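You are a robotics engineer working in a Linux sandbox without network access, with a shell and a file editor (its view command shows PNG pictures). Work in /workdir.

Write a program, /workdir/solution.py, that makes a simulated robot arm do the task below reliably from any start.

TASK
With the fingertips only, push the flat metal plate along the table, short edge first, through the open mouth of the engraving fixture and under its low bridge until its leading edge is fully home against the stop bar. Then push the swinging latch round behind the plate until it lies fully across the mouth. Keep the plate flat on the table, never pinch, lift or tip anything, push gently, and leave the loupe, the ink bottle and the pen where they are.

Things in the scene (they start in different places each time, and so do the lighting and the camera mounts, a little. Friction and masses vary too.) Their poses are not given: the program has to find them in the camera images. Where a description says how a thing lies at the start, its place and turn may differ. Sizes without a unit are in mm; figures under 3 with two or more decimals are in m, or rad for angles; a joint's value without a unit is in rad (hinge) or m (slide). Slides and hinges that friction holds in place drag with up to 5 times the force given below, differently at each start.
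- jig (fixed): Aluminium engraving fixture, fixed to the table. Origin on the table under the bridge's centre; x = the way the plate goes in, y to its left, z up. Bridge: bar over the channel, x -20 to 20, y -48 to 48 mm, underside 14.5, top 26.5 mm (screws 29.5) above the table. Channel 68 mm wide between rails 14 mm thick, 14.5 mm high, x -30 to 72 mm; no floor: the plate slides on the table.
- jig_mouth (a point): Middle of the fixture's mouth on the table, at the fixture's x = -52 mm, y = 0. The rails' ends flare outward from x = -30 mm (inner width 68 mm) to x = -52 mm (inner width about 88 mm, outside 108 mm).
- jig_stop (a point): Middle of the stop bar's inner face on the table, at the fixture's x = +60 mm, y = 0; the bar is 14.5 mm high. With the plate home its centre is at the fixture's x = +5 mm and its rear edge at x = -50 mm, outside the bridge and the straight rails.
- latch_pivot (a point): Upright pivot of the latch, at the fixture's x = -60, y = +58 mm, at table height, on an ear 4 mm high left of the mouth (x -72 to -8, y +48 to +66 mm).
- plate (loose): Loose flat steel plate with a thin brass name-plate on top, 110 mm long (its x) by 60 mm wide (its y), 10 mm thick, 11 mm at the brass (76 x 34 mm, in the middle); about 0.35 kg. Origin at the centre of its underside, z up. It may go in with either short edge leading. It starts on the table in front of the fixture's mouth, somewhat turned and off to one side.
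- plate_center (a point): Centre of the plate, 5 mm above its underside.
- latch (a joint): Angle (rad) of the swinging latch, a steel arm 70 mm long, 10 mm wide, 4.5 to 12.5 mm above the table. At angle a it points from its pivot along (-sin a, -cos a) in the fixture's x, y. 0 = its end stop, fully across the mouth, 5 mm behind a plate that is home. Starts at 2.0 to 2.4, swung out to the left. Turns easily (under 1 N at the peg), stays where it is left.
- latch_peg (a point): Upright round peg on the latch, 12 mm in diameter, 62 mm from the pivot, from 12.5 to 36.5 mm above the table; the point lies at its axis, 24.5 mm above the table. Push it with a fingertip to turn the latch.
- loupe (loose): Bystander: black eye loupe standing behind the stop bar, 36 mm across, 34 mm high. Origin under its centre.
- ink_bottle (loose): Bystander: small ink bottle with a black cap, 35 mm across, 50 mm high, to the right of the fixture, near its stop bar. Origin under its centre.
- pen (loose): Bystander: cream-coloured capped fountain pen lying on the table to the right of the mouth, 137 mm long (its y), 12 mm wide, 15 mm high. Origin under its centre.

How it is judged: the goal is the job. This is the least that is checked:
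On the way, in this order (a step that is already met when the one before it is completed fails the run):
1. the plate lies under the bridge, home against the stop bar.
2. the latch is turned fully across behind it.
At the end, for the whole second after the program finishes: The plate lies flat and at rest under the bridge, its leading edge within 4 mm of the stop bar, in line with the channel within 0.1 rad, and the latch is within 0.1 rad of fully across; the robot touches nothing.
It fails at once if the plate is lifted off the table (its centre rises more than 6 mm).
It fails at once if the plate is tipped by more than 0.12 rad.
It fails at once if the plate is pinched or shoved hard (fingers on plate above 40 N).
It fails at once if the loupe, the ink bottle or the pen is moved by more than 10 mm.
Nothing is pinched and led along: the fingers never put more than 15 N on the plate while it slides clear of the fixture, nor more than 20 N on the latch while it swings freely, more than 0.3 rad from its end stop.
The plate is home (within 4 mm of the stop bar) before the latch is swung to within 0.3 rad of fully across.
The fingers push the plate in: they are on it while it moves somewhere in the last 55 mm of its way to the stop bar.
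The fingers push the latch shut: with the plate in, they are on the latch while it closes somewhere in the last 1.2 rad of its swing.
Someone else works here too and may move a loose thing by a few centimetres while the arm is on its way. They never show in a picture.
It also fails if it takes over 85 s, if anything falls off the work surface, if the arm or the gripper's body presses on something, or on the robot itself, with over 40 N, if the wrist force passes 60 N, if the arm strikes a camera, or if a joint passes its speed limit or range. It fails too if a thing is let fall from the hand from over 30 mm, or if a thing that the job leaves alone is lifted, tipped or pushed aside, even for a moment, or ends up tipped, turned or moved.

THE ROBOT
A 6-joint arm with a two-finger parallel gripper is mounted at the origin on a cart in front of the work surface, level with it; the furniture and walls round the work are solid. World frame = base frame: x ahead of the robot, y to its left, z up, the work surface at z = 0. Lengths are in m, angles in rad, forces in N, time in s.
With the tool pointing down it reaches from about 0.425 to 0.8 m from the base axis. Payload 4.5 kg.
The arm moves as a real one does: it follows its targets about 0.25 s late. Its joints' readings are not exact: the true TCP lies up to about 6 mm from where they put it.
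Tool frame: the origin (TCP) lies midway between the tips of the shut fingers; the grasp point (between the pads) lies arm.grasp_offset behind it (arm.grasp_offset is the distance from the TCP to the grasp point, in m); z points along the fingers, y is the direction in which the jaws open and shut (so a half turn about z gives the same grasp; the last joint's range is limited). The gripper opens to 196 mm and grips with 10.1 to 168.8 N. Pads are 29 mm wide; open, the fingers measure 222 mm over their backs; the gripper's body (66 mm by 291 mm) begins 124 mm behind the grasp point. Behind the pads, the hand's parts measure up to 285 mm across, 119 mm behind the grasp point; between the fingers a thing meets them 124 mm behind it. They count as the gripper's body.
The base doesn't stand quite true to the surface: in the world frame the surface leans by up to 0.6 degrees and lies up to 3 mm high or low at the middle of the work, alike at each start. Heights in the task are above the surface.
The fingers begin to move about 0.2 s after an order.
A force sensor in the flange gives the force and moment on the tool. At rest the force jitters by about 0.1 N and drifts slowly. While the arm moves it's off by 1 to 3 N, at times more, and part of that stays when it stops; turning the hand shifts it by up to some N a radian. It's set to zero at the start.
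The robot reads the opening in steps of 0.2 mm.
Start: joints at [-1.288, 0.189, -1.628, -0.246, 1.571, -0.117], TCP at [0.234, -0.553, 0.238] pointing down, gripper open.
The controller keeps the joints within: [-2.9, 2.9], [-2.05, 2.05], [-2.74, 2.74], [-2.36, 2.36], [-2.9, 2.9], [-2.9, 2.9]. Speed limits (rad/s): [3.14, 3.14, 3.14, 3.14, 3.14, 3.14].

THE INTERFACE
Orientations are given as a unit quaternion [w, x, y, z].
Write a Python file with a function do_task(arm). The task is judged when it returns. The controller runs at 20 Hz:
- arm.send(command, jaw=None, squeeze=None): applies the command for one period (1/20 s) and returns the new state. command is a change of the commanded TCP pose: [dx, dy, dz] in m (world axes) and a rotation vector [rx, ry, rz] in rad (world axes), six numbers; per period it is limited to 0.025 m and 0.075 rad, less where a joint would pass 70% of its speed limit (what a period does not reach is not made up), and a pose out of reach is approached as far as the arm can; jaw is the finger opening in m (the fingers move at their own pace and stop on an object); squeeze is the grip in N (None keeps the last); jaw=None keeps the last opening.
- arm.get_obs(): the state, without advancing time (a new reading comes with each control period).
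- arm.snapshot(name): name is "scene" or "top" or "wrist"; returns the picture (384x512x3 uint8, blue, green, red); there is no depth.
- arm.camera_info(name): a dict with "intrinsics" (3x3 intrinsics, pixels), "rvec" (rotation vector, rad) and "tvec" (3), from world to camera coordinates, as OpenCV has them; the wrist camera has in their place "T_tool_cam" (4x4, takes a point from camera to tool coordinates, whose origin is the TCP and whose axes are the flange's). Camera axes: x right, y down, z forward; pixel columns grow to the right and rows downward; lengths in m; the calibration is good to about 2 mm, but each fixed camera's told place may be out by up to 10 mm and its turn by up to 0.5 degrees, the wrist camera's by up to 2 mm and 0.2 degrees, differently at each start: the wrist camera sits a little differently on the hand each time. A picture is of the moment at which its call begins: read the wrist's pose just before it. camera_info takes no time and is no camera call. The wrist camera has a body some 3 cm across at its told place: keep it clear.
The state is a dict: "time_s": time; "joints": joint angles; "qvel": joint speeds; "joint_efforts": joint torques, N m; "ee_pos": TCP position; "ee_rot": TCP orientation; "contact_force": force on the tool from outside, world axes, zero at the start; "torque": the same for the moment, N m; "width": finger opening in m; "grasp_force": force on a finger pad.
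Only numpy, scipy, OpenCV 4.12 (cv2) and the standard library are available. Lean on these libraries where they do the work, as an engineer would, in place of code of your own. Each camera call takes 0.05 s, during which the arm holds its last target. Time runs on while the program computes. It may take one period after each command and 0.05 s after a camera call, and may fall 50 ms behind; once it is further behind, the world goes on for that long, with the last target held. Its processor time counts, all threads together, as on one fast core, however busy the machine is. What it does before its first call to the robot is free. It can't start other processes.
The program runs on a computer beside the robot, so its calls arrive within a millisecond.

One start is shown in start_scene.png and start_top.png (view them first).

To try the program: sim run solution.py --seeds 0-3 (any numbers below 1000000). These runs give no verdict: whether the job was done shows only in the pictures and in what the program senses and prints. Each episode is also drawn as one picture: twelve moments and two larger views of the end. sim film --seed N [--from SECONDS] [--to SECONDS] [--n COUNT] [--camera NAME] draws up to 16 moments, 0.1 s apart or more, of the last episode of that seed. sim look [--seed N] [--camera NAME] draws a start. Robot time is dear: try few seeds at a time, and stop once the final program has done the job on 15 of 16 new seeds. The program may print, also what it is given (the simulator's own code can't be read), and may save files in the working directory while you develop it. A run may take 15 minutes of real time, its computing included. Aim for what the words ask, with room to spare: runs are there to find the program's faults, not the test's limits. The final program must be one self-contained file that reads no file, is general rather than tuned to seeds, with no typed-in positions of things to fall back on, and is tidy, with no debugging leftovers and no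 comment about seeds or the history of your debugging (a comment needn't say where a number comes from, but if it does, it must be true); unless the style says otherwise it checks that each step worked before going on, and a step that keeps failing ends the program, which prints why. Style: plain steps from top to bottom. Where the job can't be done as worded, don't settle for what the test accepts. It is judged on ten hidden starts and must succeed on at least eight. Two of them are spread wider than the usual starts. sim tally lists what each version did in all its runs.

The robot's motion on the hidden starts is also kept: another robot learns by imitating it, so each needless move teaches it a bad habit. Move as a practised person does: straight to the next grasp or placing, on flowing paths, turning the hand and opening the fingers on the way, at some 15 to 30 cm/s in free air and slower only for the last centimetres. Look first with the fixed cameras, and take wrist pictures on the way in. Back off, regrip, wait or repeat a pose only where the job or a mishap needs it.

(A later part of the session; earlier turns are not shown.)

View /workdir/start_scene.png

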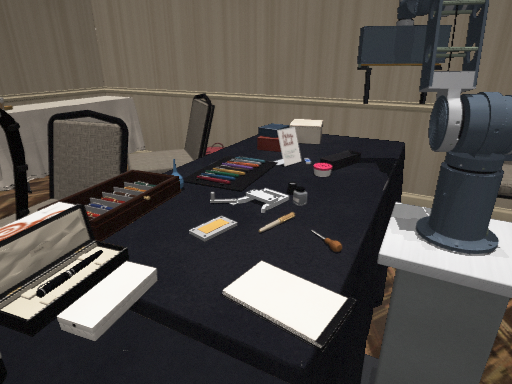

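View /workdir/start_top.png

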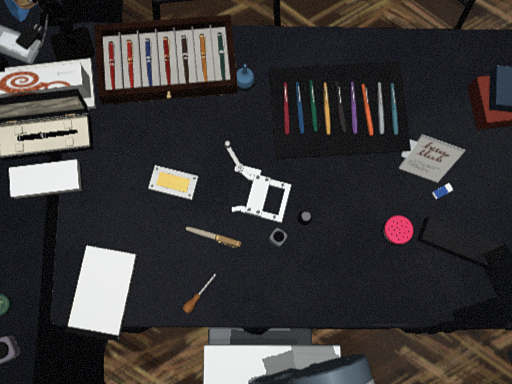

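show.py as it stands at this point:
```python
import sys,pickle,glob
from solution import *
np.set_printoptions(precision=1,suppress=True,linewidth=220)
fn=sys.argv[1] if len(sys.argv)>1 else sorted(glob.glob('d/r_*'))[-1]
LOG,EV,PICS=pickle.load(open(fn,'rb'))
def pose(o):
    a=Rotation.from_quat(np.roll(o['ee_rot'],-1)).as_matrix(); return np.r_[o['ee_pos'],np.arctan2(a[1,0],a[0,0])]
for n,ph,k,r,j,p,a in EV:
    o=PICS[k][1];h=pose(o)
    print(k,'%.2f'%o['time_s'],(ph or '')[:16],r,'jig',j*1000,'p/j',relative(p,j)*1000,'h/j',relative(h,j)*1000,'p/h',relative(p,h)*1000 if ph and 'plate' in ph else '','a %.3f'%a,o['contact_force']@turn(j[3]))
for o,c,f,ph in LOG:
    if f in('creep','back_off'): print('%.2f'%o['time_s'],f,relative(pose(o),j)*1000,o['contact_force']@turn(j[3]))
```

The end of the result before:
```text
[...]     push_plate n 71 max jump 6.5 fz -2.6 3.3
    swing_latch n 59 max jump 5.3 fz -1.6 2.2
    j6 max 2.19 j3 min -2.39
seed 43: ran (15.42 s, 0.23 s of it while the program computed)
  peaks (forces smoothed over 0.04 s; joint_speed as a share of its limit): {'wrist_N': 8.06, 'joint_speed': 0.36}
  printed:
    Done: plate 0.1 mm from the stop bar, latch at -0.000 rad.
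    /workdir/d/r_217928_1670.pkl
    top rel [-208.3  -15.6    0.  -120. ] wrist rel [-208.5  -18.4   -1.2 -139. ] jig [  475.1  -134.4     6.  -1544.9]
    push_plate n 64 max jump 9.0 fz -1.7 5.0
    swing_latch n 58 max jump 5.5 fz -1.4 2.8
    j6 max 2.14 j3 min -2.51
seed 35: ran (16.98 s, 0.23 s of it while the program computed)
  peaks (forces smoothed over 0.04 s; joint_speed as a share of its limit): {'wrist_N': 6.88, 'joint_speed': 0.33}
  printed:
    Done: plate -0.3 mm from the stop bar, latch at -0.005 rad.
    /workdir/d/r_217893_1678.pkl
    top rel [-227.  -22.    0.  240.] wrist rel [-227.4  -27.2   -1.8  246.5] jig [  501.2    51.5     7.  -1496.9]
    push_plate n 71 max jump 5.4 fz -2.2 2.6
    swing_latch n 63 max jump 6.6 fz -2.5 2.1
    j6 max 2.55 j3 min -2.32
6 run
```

```bash
cd /workdir; python3 show.py d/r_217870_1640.pkl | sed -n '13,57p'; echo; python3 show.py d/r_217928_1670.pkl | sed -n '10,52p;80,105p'
```

```text
12 1.89 fly_over_fixture False jig [  477.5   -75.      0.  -1581.6] p/j [-227.7   22.4    0.   180. ] h/j [ 104.5 -118.   201.   179.8] p/h  a 2.120 [ 1.8 -1.7  0.1]
13 2.04 fly_over_fixture True jig [  478.6   -69.2     6.8 -1596.4] p/j [-222.3   18.    -6.8  194.9] h/j [  71.9 -105.4  194.1  194.6] p/h  a 2.120 [0.4 1.7 0.7]
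14 2.19 fly_over_fixture True jig [  478.8   -69.3     6.7 -1596. ] p/j [-222.3   18.    -6.7  194.4] h/j [ 31.5 -94.2 193.9 194.2] p/h  a 2.120 [2.6 0.7 1.8]
15 2.34 fly_over_fixture True jig [  478.8   -69.1     7.2 -1597.6] p/j [-222.1   17.7   -7.2  196. ] h/j [ -8.2 -82.5 193.2 195.8] p/h  a 2.120 [0.5 0.7 0.2]
16 2.49 fly_over_fixture True jig [  478.5   -69.      8.4 -1597.2] p/j [-222.    18.    -8.4  195.6] h/j [-48.1 -70.3 192.2 195.4] p/h  a 2.120 [ 0.9  0.1 -1.2]
17 2.64 fly_over_fixture True jig [  478.2   -68.2     9.8 -1598.4] p/j [-221.2   18.    -9.8  196.8] h/j [-87.2 -58.2 190.9 196.6] p/h  a 2.120 [0.6 1.2 1. ]
18 2.79 land_behind_plat False jig [  478.2   -68.2     9.8 -1598.4] p/j [-221.2   18.    -9.8  196.8] h/j [-127.3  -46.2  189.8  196.6] p/h [ -79.6   81.3 -199.6    0.2] a 2.120 [2.7 0.6 2.5]
19 2.94 land_behind_plat True jig [  478.2   -68.2     9.8 -1598.4] p/j [-228.8   19.4   -7.6  176.2] h/j [-167.4  -33.9  181.   196.6] p/h [ -49.8   64.3 -188.6  -20.4] a 2.120 [ 2.1 -0.   2.6]
20 3.09 land_behind_plat True jig [  478.2   -68.2     9.8 -1598.4] p/j [-228.    18.7   -5.7  172.7] h/j [-206.8  -22.1  164.8  196. ] p/h [ -12.8   44.1 -170.5  -23.3] a 2.120 [-0.5  0.9  1.4]
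21 3.24 land_behind_plat True jig [  478.2   -68.2     9.8 -1598.4] p/j [-227.4   17.8   -1.8  173.5] h/j [-242.4  -11.6  144.9  187.8] p/h [  20.2   26.1 -146.7  -14.2] a 2.120 [-0.3  0.3  1.3]
22 3.39 land_behind_plat True jig [  478.2   -68.2     9.8 -1598.4] p/j [-228.    17.5   -3.2  175.5] h/j [-270.7   -3.6  121.6  179.6] p/h [  45.8   13.1 -124.8   -4.1] a 2.120 [0.8 1.2 1.6]
23 3.54 land_behind_plat True jig [  478.2   -68.2     9.8 -1598.4] p/j [-228.3   17.4   -3.4  174.1] h/j [-289.8    2.2   96.6  175.7] p/h [  63.2    4.2 -100.1   -1.5] a 2.120 [ 0.4 -0.5  0.4]
24 3.69 land_behind_plat True jig [  478.2   -68.2     9.8 -1598.4] p/j [-228.4   17.2   -3.7  173.6] h/j [-299.4    4.2   69.8  174.9] p/h [ 72.1   0.4 -73.5  -1.3] a 2.120 [ 0.5  1.9 -0.3]
25 3.84 land_behind_plat True jig [  478.2   -68.2     9.8 -1598.4] p/j [-228.3   17.1   -4.3  173.5] h/j [-303.2    4.8   43.3  174.4] p/h [ 75.9  -0.9 -47.6  -0.9] a 2.120 [ 1.9  2.1 -0.4]
26 3.99 land_behind_plat True jig [  478.2   -68.2     9.8 -1598.4] p/j [-228.5   17.    -5.   173.8] h/j [-304.5    4.5   22.1  173.8] p/h [ 77.1  -0.9 -27.2  -0. ] a 2.120 [ 1.7  0.  -2.2]
27 4.14 land_behind_plat True jig [  478.2   -68.2     9.8 -1598.4] p/j [-228.4   16.9   -5.4  174.1] h/j [-304.9    4.2    9.8  173.4] p/h [ 77.6  -0.6 -15.1   0.7] a 2.120 [ 1.6 -0.1 -1.3]
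28 4.29 push_plate (True, False) jig [  478.2   -68.2     4.5 -1598.4] p/j [-228.5   16.9    0.   174.2] h/j [-305.1    4.     9.2  173.4] p/h [77.8 -0.5 -9.2  0.7] a 2.120 [ 0.5  1.2 -0.3]
29 4.44 push_plate (True, False) jig [  478.2   -68.2     4.5 -1598.4] p/j [-228.5   16.9   -0.   173.8] h/j [-303.1    4.     6.6  173.9] p/h [75.8 -0.2 -6.6 -0.1] a 2.120 [ 0.1  1.  -0.7]
30 4.59 push_plate (True, False) jig [  478.2   -68.2     4.5 -1598.4] p/j [-228.5   16.9   -0.   174.9] h/j [-297.6    5.2    5.6  171.3] p/h [70.1 -0.3 -5.6  3.5] a 2.120 [ 0.3  0.6 -0.3]
31 4.74 push_plate (True, False) jig [  478.2   -68.2     4.5 -1598.4] p/j [-223.6   18.3   -0.   124.8] h/j [-290.3   11.     5.1  123.8] p/h [67.1 -1.  -5.1  1. ] a 2.120 [-1.1  0.2  0.1]
32 4.89 push_plate (True, False) jig [  478.2   -68.2     4.5 -1598.4] p/j [-213.8   21.7    0.2   53.1] h/j [-281.3   19.3    5.    52.5] p/h [67.5 -1.1 -4.9  0.6] a 2.120 [-1.   0.7 -0. ]
33 5.04 push_plate (True, False) jig [  478.2   -68.2     4.5 -1598.4] p/j [-203.7   24.1    0.3  -14.9] h/j [-271.2   26.3    5.   -15.9] p/h [67.5 -1.1 -4.7  1. ] a 2.120 [-0.4  0.5 -0.9]
34 5.19 push_plate (True, False) jig [  478.2   -68.2     4.5 -1598.4] p/j [-193.1   25.2    0.5  -70.9] h/j [-260.5   31.2    4.9  -72.2] p/h [67.6 -1.1 -4.5  1.4] a 2.120 [ 0.3  1.4 -1.3]
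35 5.34 push_plate (True, False) jig [  478.2   -68.2     4.5 -1598.4] p/j [-183.1   25.5    0.5 -113.5] h/j [-249.7   34.4    4.6 -114.7] p/h [67.2 -1.1 -4.2  1.2] a 2.120 [0.2 0.2 0.6]
36 5.49 push_plate (True, False) jig [  478.2   -68.2     4.5 -1598.4] p/j [-172.5   24.3    0.4 -143.7] h/j [-238.9   35.1    4.7 -144.6] p/h [67.2 -1.1 -4.2  0.9] a 2.120 [-0.1  1.5 -1.3]
37 5.64 push_plate (True, True) jig [  478.2   -68.2     4.5 -1598.4] p/j [-161.8   22.7    0.6 -162.9] h/j [-228.3   34.9    5.1 -164.4] p/h [67.6 -1.1 -4.5  1.5] a 2.038 [-0.1  0.5 -1.3]
38 5.79 push_plate (True, True) jig [  478.2   -68.2     4.5 -1598.4] p/j [-151.8   20.6    0.6 -171.7] h/j [-217.9   33.3    5.3 -172.9] p/h [67.3 -1.1 -4.7  1.2] a 2.040 [ 0.5  2.  -0.4]
39 5.94 push_plate (True, False) jig [  478.2   -68.2     4.5 -1598.4] p/j [-141.6   18.     0.6 -171.1] h/j [-207.7   30.7    5.4 -172.3] p/h [67.3 -1.1 -4.8  1.2] a 2.040 [-0.2  0.8 -1.4]
40 6.09 push_plate (True, False) jig [  478.2   -68.2     4.5 -1598.4] p/j [-131.5   15.1    0.6 -162.1] h/j [-197.7   27.1    5.6 -162.9] p/h [67.3 -1.1 -5.   0.8] a 2.040 [ 0.1  1.8 -1.1]
41 6.24 push_plate (True, False) jig [  478.2   -68.2     4.5 -1598.4] p/j [-121.3   11.8    0.6 -143.4] h/j [-187.7   22.6    5.6 -144.2] p/h [67.3 -1.1 -5.   0.8] a 2.040 [ 1.   2.3 -0.4]
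42 6.39 push_plate (True, False) jig [  478.2   -68.2     4.5 -1598.4] p/j [-111.1    8.4    0.6 -113.3] h/j [-177.9   17.1    5.6 -114.2] p/h [67.3 -1.1 -5.   0.9] a 2.040 [ 0.7  2.6 -0.2]
43 6.54 push_plate (True, False) jig [  478.2   -68.2     4.5 -1598.4] p/j [-100.9    5.     0.6  -73.1] h/j [-167.9   11.1    5.6  -73.7] p/h [67.3 -1.1 -5.   0.6] a 2.040 [ 0.2  1.  -1. ]
44 6.69 push_plate (True, False) jig [  478.2   -68.2     4.5 -1598.4] p/j [-90.5   2.4   0.6 -35.1] h/j [-157.7    5.9    5.6  -35.8] p/h [67.3 -1.1 -5.   0.7] a 2.040 [-0.9  0.3 -2.2]
45 6.84 push_plate (True, False) jig [  478.2   -68.2     4.5 -1598.4] p/j [-80.1   1.    0.6 -12.7] h/j [-147.4    2.9    5.6  -13.4] p/h [67.3 -1.1 -4.9  0.7] a 2.040 [-0.2  0.8 -0.9]
46 6.99 push_plate (True, False) jig [  478.2   -68.2     4.5 -1598.4] p/j [-69.7   0.5   0.6  -3.4] h/j [-137.     1.9    5.6   -4.6] p/h [67.3 -1.1 -5.   1.2] a 2.040 [ 1.   1.4 -1.3]
47 7.14 push_plate (True, True) jig [  478.2   -68.2     4.5 -1598.4] p/j [-59.3   0.3   0.6   0.1] h/j [-126.5    1.5    5.6   -1.4] p/h [67.2 -1.1 -5.   1.5] a 2.045 [-1.   0.1 -1.7]
48 7.29 push_plate (True, True) jig [  478.2   -68.2     4.5 -1598.4] p/j [-48.7   0.3   0.6   1.7] h/j [-116.     1.4    5.6   -0.6] p/h [67.2 -1.  -5.   2.3] a 2.045 [-0.9  1.4 -1.5]
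49 7.44 push_plate (True, True) jig [  477.8   -67.8     4.8 -1598.8] p/j [-37.9   0.7   0.2   3.9] h/j [-105.1    1.7    5.3    0.2] p/h [67.2 -1.  -5.   3.7] a 2.049 [-0.2  0.9 -0.7]
50 7.59 push_plate (True, True) jig [  477.8   -67.7     5.1 -1599.4] p/j [-27.4   0.7  -0.1   4. ] h/j [-94.7   1.7   5.    0.7] p/h [67.3 -1.  -5.   3.4] a 2.050 [-0.8  0.4 -1.2]
51 7.74 push_plate (True, True) jig [  477.8   -67.6     5.3 -1599.1] p/j [-18.    0.5  -0.3   0.8] h/j [-85.3   1.6   4.7  -0.5] p/h [67.3 -1.1 -5.   1.3] a 2.051 [ 0.5  0.4 -0.4]
52 7.89 push_plate (True, True) jig [  477.8   -67.5     5.4 -1598.9] p/j [-10.1   0.2  -0.5   0.6] h/j [-77.4   1.4   4.5  -0.8] p/h [67.3 -1.1 -5.   1.4] a 2.054 [-0.1  1.  -0.5]
53 8.04 push_plate (True, False) jig [  477.8   -67.6     5.5 -1598.7] p/j [-4.2  0.1 -0.6  0.4] h/j [-71.5   1.3   4.4  -0.6] p/h [67.3 -1.1 -5.   1. ] a 2.054 [ 1.3  0.4 -0.1]
54 8.19 push_plate (True, False) jig [  477.8   -67.5     5.6 -1598.5] p/j [ 0.1  0.1 -0.6  0.4] h/j [-67.2   1.2   4.4  -0.6] p/h [67.3 -1.1 -5.   1. ] a 2.054 [ 0.5  0.7 -0.6]
55 9.19 rise (True, False) jig [  477.9   -67.5     5.6 -1598.4] p/j [ 5.3  0.  -0.6  1.5] h/j [-64.5   0.8   5.7  -0.9] p/h  a 2.054 [ 1.4  0.9 -2. ]
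56 9.34 land_behind_peg (True, False) jig [  477.9   -67.5     5.6 -1598.3] p/j [ 5.2  0.1 -0.7  1.2] h/j [-67.3   1.2  16.4  -3.5] p/h  a 2.054 [ 1.1  0.3 -0.8]

9 1.45 fly_over_fixture False jig [  472.5  -130.      0.  -1521.6] p/j [-208.3  -15.6    0.  -120. ] h/j [ 158.4 -165.6  201.5 -118.9] p/h  a 2.240 [ 1.1 -2.2 -1.1]
10 1.60 fly_over_fixture False jig [  472.5  -130.      0.  -1521.6] p/j [-208.3  -15.6    0.  -120. ] h/j [ 118.9 -151.1  201.3 -119.8] p/h  a 2.240 [ 1.9 -2.  -0.8]
11 1.75 fly_over_fixture False jig [  472.5  -130.      0.  -1521.6] p/j [-208.3  -15.6    0.  -120. ] h/j [  79.6 -136.7  201.1 -120.1] p/h  a 2.240 [2.2 0.8 1.1]
12 1.90 fly_over_fixture True jig [  474.6  -135.2     6.2 -1538.1] p/j [-213.3  -21.    -6.2 -103.5] h/j [  36.9 -123.5  194.8 -103.7] p/h  a 2.240 [ 0.4  0.8 -1.2]
13 2.05 fly_over_fixture True jig [  474.   -135.2     8.2 -1536.6] p/j [-213.3  -20.    -8.2 -105. ] h/j [  -2.7 -109.2  192.7 -105.2] p/h  a 2.240 [ 2.  -0.4 -1.7]
14 2.20 fly_over_fixture False jig [  474.   -135.2     8.2 -1536.6] p/j [-213.3  -20.    -8.2 -105. ] h/j [ -42.4  -95.8  192.5 -105.2] p/h  a 2.240 [ 2.   0.4 -0.5]
15 2.35 fly_over_fixture True jig [  475.1  -134.4     6.  -1544.9] p/j [-212.3  -22.9   -6.   -96.7] h/j [-80.6 -84.5 194.4 -96.9] p/h  a 2.240 [ 1.9  1.8 -1.8]
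16 2.50 land_behind_plat False jig [  475.1  -134.4     6.  -1544.9] p/j [-212.3  -22.9   -6.   -96.7] h/j [-120.1  -71.   193.7  -96.9] p/h [ -96.5   38.9 -199.7    0.2] a 2.240 [1.9 0.8 2.9]
17 2.65 land_behind_plat False jig [  475.1  -134.4     6.  -1544.9] p/j [-212.3  -22.9   -6.   -96.7] h/j [-159.5  -57.1  185.4  -96.9] p/h [ -55.9   28.9 -191.4    0.2] a 2.240 [ 2.1  0.1 -0.7]
18 2.80 land_behind_plat True jig [  475.1  -134.4     6.  -1544.9] p/j [-208.7  -16.5   -3.2 -139.4] h/j [-198.5  -43.1  169.9  -96.9] p/h [ -12.7   25.5 -173.1  -42.5] a 2.240 [ 0.8 -1.8  1. ]
19 2.95 land_behind_plat True jig [  475.1  -134.4     6.  -1544.9] p/j [-208.4  -17.8    5.7 -138.8] h/j [-232.9  -31.4  148.3  -97.9] p/h [  23.    15.9 -142.7  -40.8] a 2.240 [-0.1  0.2  1.6]
20 3.10 land_behind_plat True jig [  475.1  -134.4     6.  -1544.9] p/j [-208.9  -17.9    5.2 -140. ] h/j [-258.2  -19.9  124.  -115. ] p/h [  48.8    7.6 -118.7  -25. ] a 2.240 [0.9 0.7 0.9]
21 3.25 land_behind_plat True jig [  475.1  -134.4     6.  -1544.9] p/j [-208.9  -18.     2.3 -139.1] h/j [-273.9  -11.6   97.7 -129. ] p/h [ 65.3   2.1 -95.4 -10.1] a 2.240 [0.2 1.6 1.2]
22 3.40 land_behind_plat True jig [  475.1  -134.4     6.  -1544.9] p/j [-208.7  -18.2   -0.1 -139.1] h/j [-281.6   -7.6   70.7 -135.9] p/h [ 73.7  -0.6 -70.8  -3.2] a 2.240 [1.1 0.7 1.7]
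23 3.55 land_behind_plat True jig [  475.1  -134.4     6.  -1544.9] p/j [-208.6  -18.3   -1.  -139.1] h/j [-284.6   -6.3   44.9 -138.4] p/h [ 77.   -1.4 -46.   -0.7] a 2.240 [ 1.4  0.1 -1.8]
24 3.70 land_behind_plat True jig [  475.1  -134.4     6.  -1544.9] p/j [-208.6  -18.4   -1.4 -139. ] h/j [-285.5   -6.4   24.5 -139.2] p/h [ 77.8  -1.2 -25.9   0.2] a 2.240 [ 1.2 -0.  -1.6]
25 3.85 land_behind_plat True jig [  475.1  -134.4     6.  -1544.9] p/j [-208.5  -18.4   -1.2 -139. ] h/j [-285.7   -6.7   12.7 -139.5] p/h [ 78.   -0.8 -13.9   0.5] a 2.240 [ 1.4 -0.1 -0.3]
26 4.00 push_plate (True, False) jig [  475.1  -134.4     4.8 -1544.9] p/j [-208.7  -18.4    0.  -138.7] h/j [-285.7   -7.     8.4 -139.4] p/h [77.9 -0.6 -8.4  0.7] a 2.240 [0.9 0.3 1. ]
27 4.15 push_plate (True, False) jig [  475.1  -134.4     4.8 -1544.9] p/j [-208.4  -18.4    0.  -138.8] h/j [-283.6   -7.7    6.2 -138.9] p/h [75.9 -0.2 -6.2  0.1] a 2.240 [-0.3  0.2  1. ]
28 4.30 push_plate (True, False) jig [  475.1  -134.4     4.8 -1544.9] p/j [-208.4  -18.4    0.  -137.9] h/j [-278.    -9.     5.  -135.6] p/h [70.2  0.  -5.  -2.2] a 2.240 [ 0.5  1.4 -0.3]
29 4.45 push_plate (True, False) jig [  475.1  -134.4     4.8 -1544.9] p/j [-201.8  -20.2    0.   -88.2] h/j [-270.6  -14.8    4.6  -86. ] p/h [69.   0.5 -4.6 -2.2] a 2.240 [-2.1 -0.2 -0.6]
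30 4.60 push_plate (True, False) jig [  475.1  -134.4     4.8 -1544.9] p/j [-192.3  -23.     0.   -14.1] h/j [-261.3  -22.7    4.5  -12. ] p/h [69.   0.6 -4.5 -2. ] a 2.240 [-2.3  1.6  1.8]
31 4.75 push_plate (True, False) jig [  475.1  -134.4     4.8 -1544.9] p/j [-182.2  -24.8    0.    56.5] h/j [-250.9  -29.4    4.5   58.6] p/h [68.9  0.6 -4.4 -2.1] a 2.240 [-1.3  0.2  0.7]
32 4.90 push_plate (True, False) jig [  475.1  -134.4     4.8 -1544.9] p/j [-171.9  -25.4    0.   112.9] h/j [-240.2  -33.9    4.4  114.9] p/h [68.8  0.6 -4.4 -2. ] a 2.240 [-1.5 -0.1 -0.2]
33 5.05 push_plate (True, False) jig [  475.1  -134.4     4.8 -1544.9] p/j [-161.5  -24.8    0.1  152.7] h/j [-229.4  -36.     4.4  154.6] p/h [68.9  0.6 -4.3 -1.9] a 2.240 [-2.1 -0.9 -0.9]
34 5.20 push_plate (True, False) jig [  475.1  -134.4     4.8 -1544.9] p/j [-151.2  -23.1    0.1  176.5] h/j [-218.9  -35.9    4.4  178.5] p/h [68.9  0.6 -4.3 -1.9] a 2.240 [-1.  -1.5  1. ]
35 5.35 push_plate (True, False) jig [  475.1  -134.4     4.8 -1544.9] p/j [-140.9  -20.9    0.1  185.7] h/j [-208.6  -34.3    4.5  187.7] p/h [68.9  0.5 -4.4 -2. ] a 2.240 [-1.4 -1.7 -1.7]
36 5.50 push_plate (True, False) jig [  475.1  -134.4     4.8 -1544.9] p/j [-130.9  -17.1    0.1  181.1] h/j [-198.5  -29.9    5.5  183.3] p/h [68.8  0.3 -5.4 -2.2] a 2.240 [-1.5 -0.4  0.1]
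37 5.65 push_plate (True, False) jig [  475.1  -134.4     4.8 -1544.9] p/j [-120.9  -13.3    0.1  163.2] h/j [-188.7  -24.9    5.5  165.6] p/h [68.8  0.3 -5.4 -2.4] a 2.240 [-0.8 -3.   0.2]
38 5.80 push_plate (True, False) jig [  475.1  -134.4     4.8 -1544.9] p/j [-110.8   -9.2    0.1  131.8] h/j [-179.   -18.6    5.4  133.9] p/h [68.8  0.3 -5.3 -2.1] a 2.240 [-2.5 -0.5  1.5]
39 5.95 push_plate (True, True) jig [  473.3  -134.      4.9 -1544.5] p/j [-100.1   -3.5    0.    84.3] h/j [-168.7   -9.7    5.2   86.8] p/h [68.9  0.3 -5.2 -2.5] a 2.173 [-1.8  0.1  0.4]
40 6.10 push_plate (True, True) jig [  473.   -134.2     5.  -1544.8] p/j [-90.   -0.2  -0.1  39.2] h/j [-158.7   -3.3    5.    41.4] p/h [68.8  0.2 -5.1 -2.2] a 2.172 [-1.6 -0.1 -0.3]
41 6.25 push_plate (True, False) jig [  472.9  -134.      5.2 -1545.1] p/j [-79.3   0.9  -0.3   4. ] h/j [-148.1    0.2    4.7    6.1] p/h [68.8  0.3 -5.  -2.1] a 2.172 [-1.2 -0.2  0.4]
42 6.40 push_plate (True, True) jig [  472.8  -134.      5.5 -1545.1] p/j [-68.6   0.7  -0.5   2.6] h/j [-137.5    0.1    4.3    4.6] p/h [68.9  0.3 -4.9 -2. ] a 2.169 [-0.9 -0.7  1.1]
43 6.55 push_plate (True, False) jig [  472.8  -134.2     5.6 -1545.4] p/j [-58.4   0.2  -0.7  -5.3] h/j [-127.3    0.1    4.1   -3.3] p/h [68.9  0.3 -4.8 -2.1] a 2.169 [-1.5  0.3 -0.6]
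44 6.70 push_plate (True, True) jig [  472.8  -134.3     5.8 -1544.8] p/j [-47.9   0.1  -0.9   0.7] h/j [-116.8   -0.3    4.     2.7] p/h [68.9  0.3 -4.8 -2.1] a 2.165 [-0.5  0.7  0.6]
45 6.85 push_plate (True, True) jig [  472.9  -134.7     5.9 -1545.2] p/j [-37.9  -0.   -1.   -6.9] h/j [-106.8    0.     3.9   -3.7] p/h [68.8  0.2 -4.9 -3.2] a 2.165 [ 0.3 -0.6 -0.9]
46 7.00 push_plate (True, True) jig [  472.9  -134.6     6.1 -1545.5] p/j [-27.5  -0.1  -1.1   1.1] h/j [-96.4  -0.6   3.8   3.5] p/h [68.9  0.2 -5.  -2.4] a 2.163 [-1.8 -1.  -0.1]
47 7.15 push_plate (True, True) jig [  473.   -134.6     6.2 -1546.3] p/j [-18.2  -0.   -1.3  -2.4] h/j [-87.1  -0.3   3.7   0.4] p/h [68.8  0.2 -5.  -2.8] a 2.161 [-0.5  0.4 -0.8]
48 7.30 push_plate (True, True) jig [  473.   -134.5     6.3 -1545.9] p/j [-10.4   0.1  -1.4  -2.7] h/j [-79.2  -0.2   3.6   0. ] p/h [68.8  0.2 -5.  -2.7] a 2.166 [-0.8 -0.3 -0.7]
49 7.45 push_plate (True, True) jig [  473.   -134.4     6.3 -1545.1] p/j [-4.2  0.  -1.4 -3.1] h/j [-73.   -0.2   3.6  -0.6] p/h [68.8  0.2 -5.  -2.5] a 2.167 [-0.1  0.4 -0.7]
50 7.60 push_plate (True, False) jig [  473.   -134.4     6.3 -1544.6] p/j [ 0.1  0.1 -1.4 -3.4] h/j [-68.7  -0.1   3.6  -1.2] p/h [68.8  0.3 -5.  -2.2] a 2.167 [-0.5 -0.3 -0.7]
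51 8.45 rise (True, False) jig [  472.9  -134.      6.4 -1544.8] p/j [ 5.   0.1 -1.5 -2.6] h/j [-66.4  -0.2   4.5  -1.4] p/h  a 2.167 [-0.3  0.1 -1.5]
79 12.65 swing_latch (True, True) jig [  474.1  -135.9     5.5 -1539.8] p/j [ 5.  -0.6 -1.  -5.9] h/j [ -88.9    0.5   19.8 1377.3] p/h  a 0.144 [-1.2 -1.9  0.6]
80 13.80 rise (True, True) jig [  473.7  -135.6     5.7 -1543.1] p/j [ 4.9 -0.4 -1.2 -3.9] h/j [ -81.9   -2.7   22.  1481.2] p/h  a -0.003 [-0.4 -2.  -1.3]
81 13.95 rise (True, True) jig [  473.9  -135.9     5.8 -1543.8] p/j [ 4.9 -0.5 -1.3 -3.8] h/j [ -85.2   -3.3   34.1 1482.1] p/h  a -0.000 [-0.8 -2.3 -0.1]
7.70 creep [-68.5  -0.9   4.1  -2. ] [-0.9 -0.2 -0.3]
7.75 creep [-67.9  -1.    4.1  -2. ] [-0.2  0.7 -0.5]
7.80 creep [-67.4  -1.    4.1  -1.9] [-0.3  0.2 -0.9]
7.85 creep [-67.   -1.    4.1  -1.9] [ 0.  -0.1 -0.6]
7.90 creep [-66.6  -1.    4.1  -1.9] [-0.4  0.4 -1.1]
7.95 creep [-66.3  -1.    4.1  -1.9] [-0.2  0.1 -1.1]
8.00 creep [-66.   -1.    4.1  -1.9] [-0.3 -0.2 -0.9]
8.05 creep [-65.8  -1.    4.1  -1.9] [-1.5 -0.5 -0.3]
8.10 creep [-65.7  -1.    4.1  -1.8] [-3.2 -1.7  2. ]
8.15 creep [-65.7  -0.9   4.1  -1.7] [-5.  -2.8  3.1]
8.20 back_off [-65.7  -0.9   4.1  -1.6] [-5.9 -3.5  4.9]
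8.25 back_off [-65.7  -0.9   4.1  -1.6] [-5.6 -3.6  5. ]
8.30 back_off [-65.8  -0.9   4.1  -1.3] [-0.8 -1.   1.7]
8.35 back_off [-65.9  -0.9   4.1  -1.6] [ 0.6 -0.9 -0. ]
12.75 creep [ -86.3   -0.9   19.6 1425. ] [-2.  -2.7  0.9]
12.80 creep [ -85.3   -1.3   19.6 1441.3] [-2.  -2.2  0.3]
12.85 creep [ -84.4   -1.6   19.6 1453.6] [-1.7 -1.8  0.9]
12.90 creep [ -83.7   -1.9   19.6 1462.5] [-1.5 -1.5  0.9]
12.95 creep [ -83.1   -2.    19.7 1468.8] [-2.2 -0.8  0.3]
13.00 creep [ -82.5   -2.3   19.7 1473.2] [-1.7 -0.6 -0.9]
13.05 creep [ -82.1   -2.4   19.7 1476.2] [-1.6 -1.5 -0.9]
13.10 creep [ -81.6   -2.5   19.8 1478.3] [-1.5 -1.8 -1.1]
13.15 creep [ -81.3   -2.6   19.8 1479.6] [-1.8 -1.3 -0.9]
```

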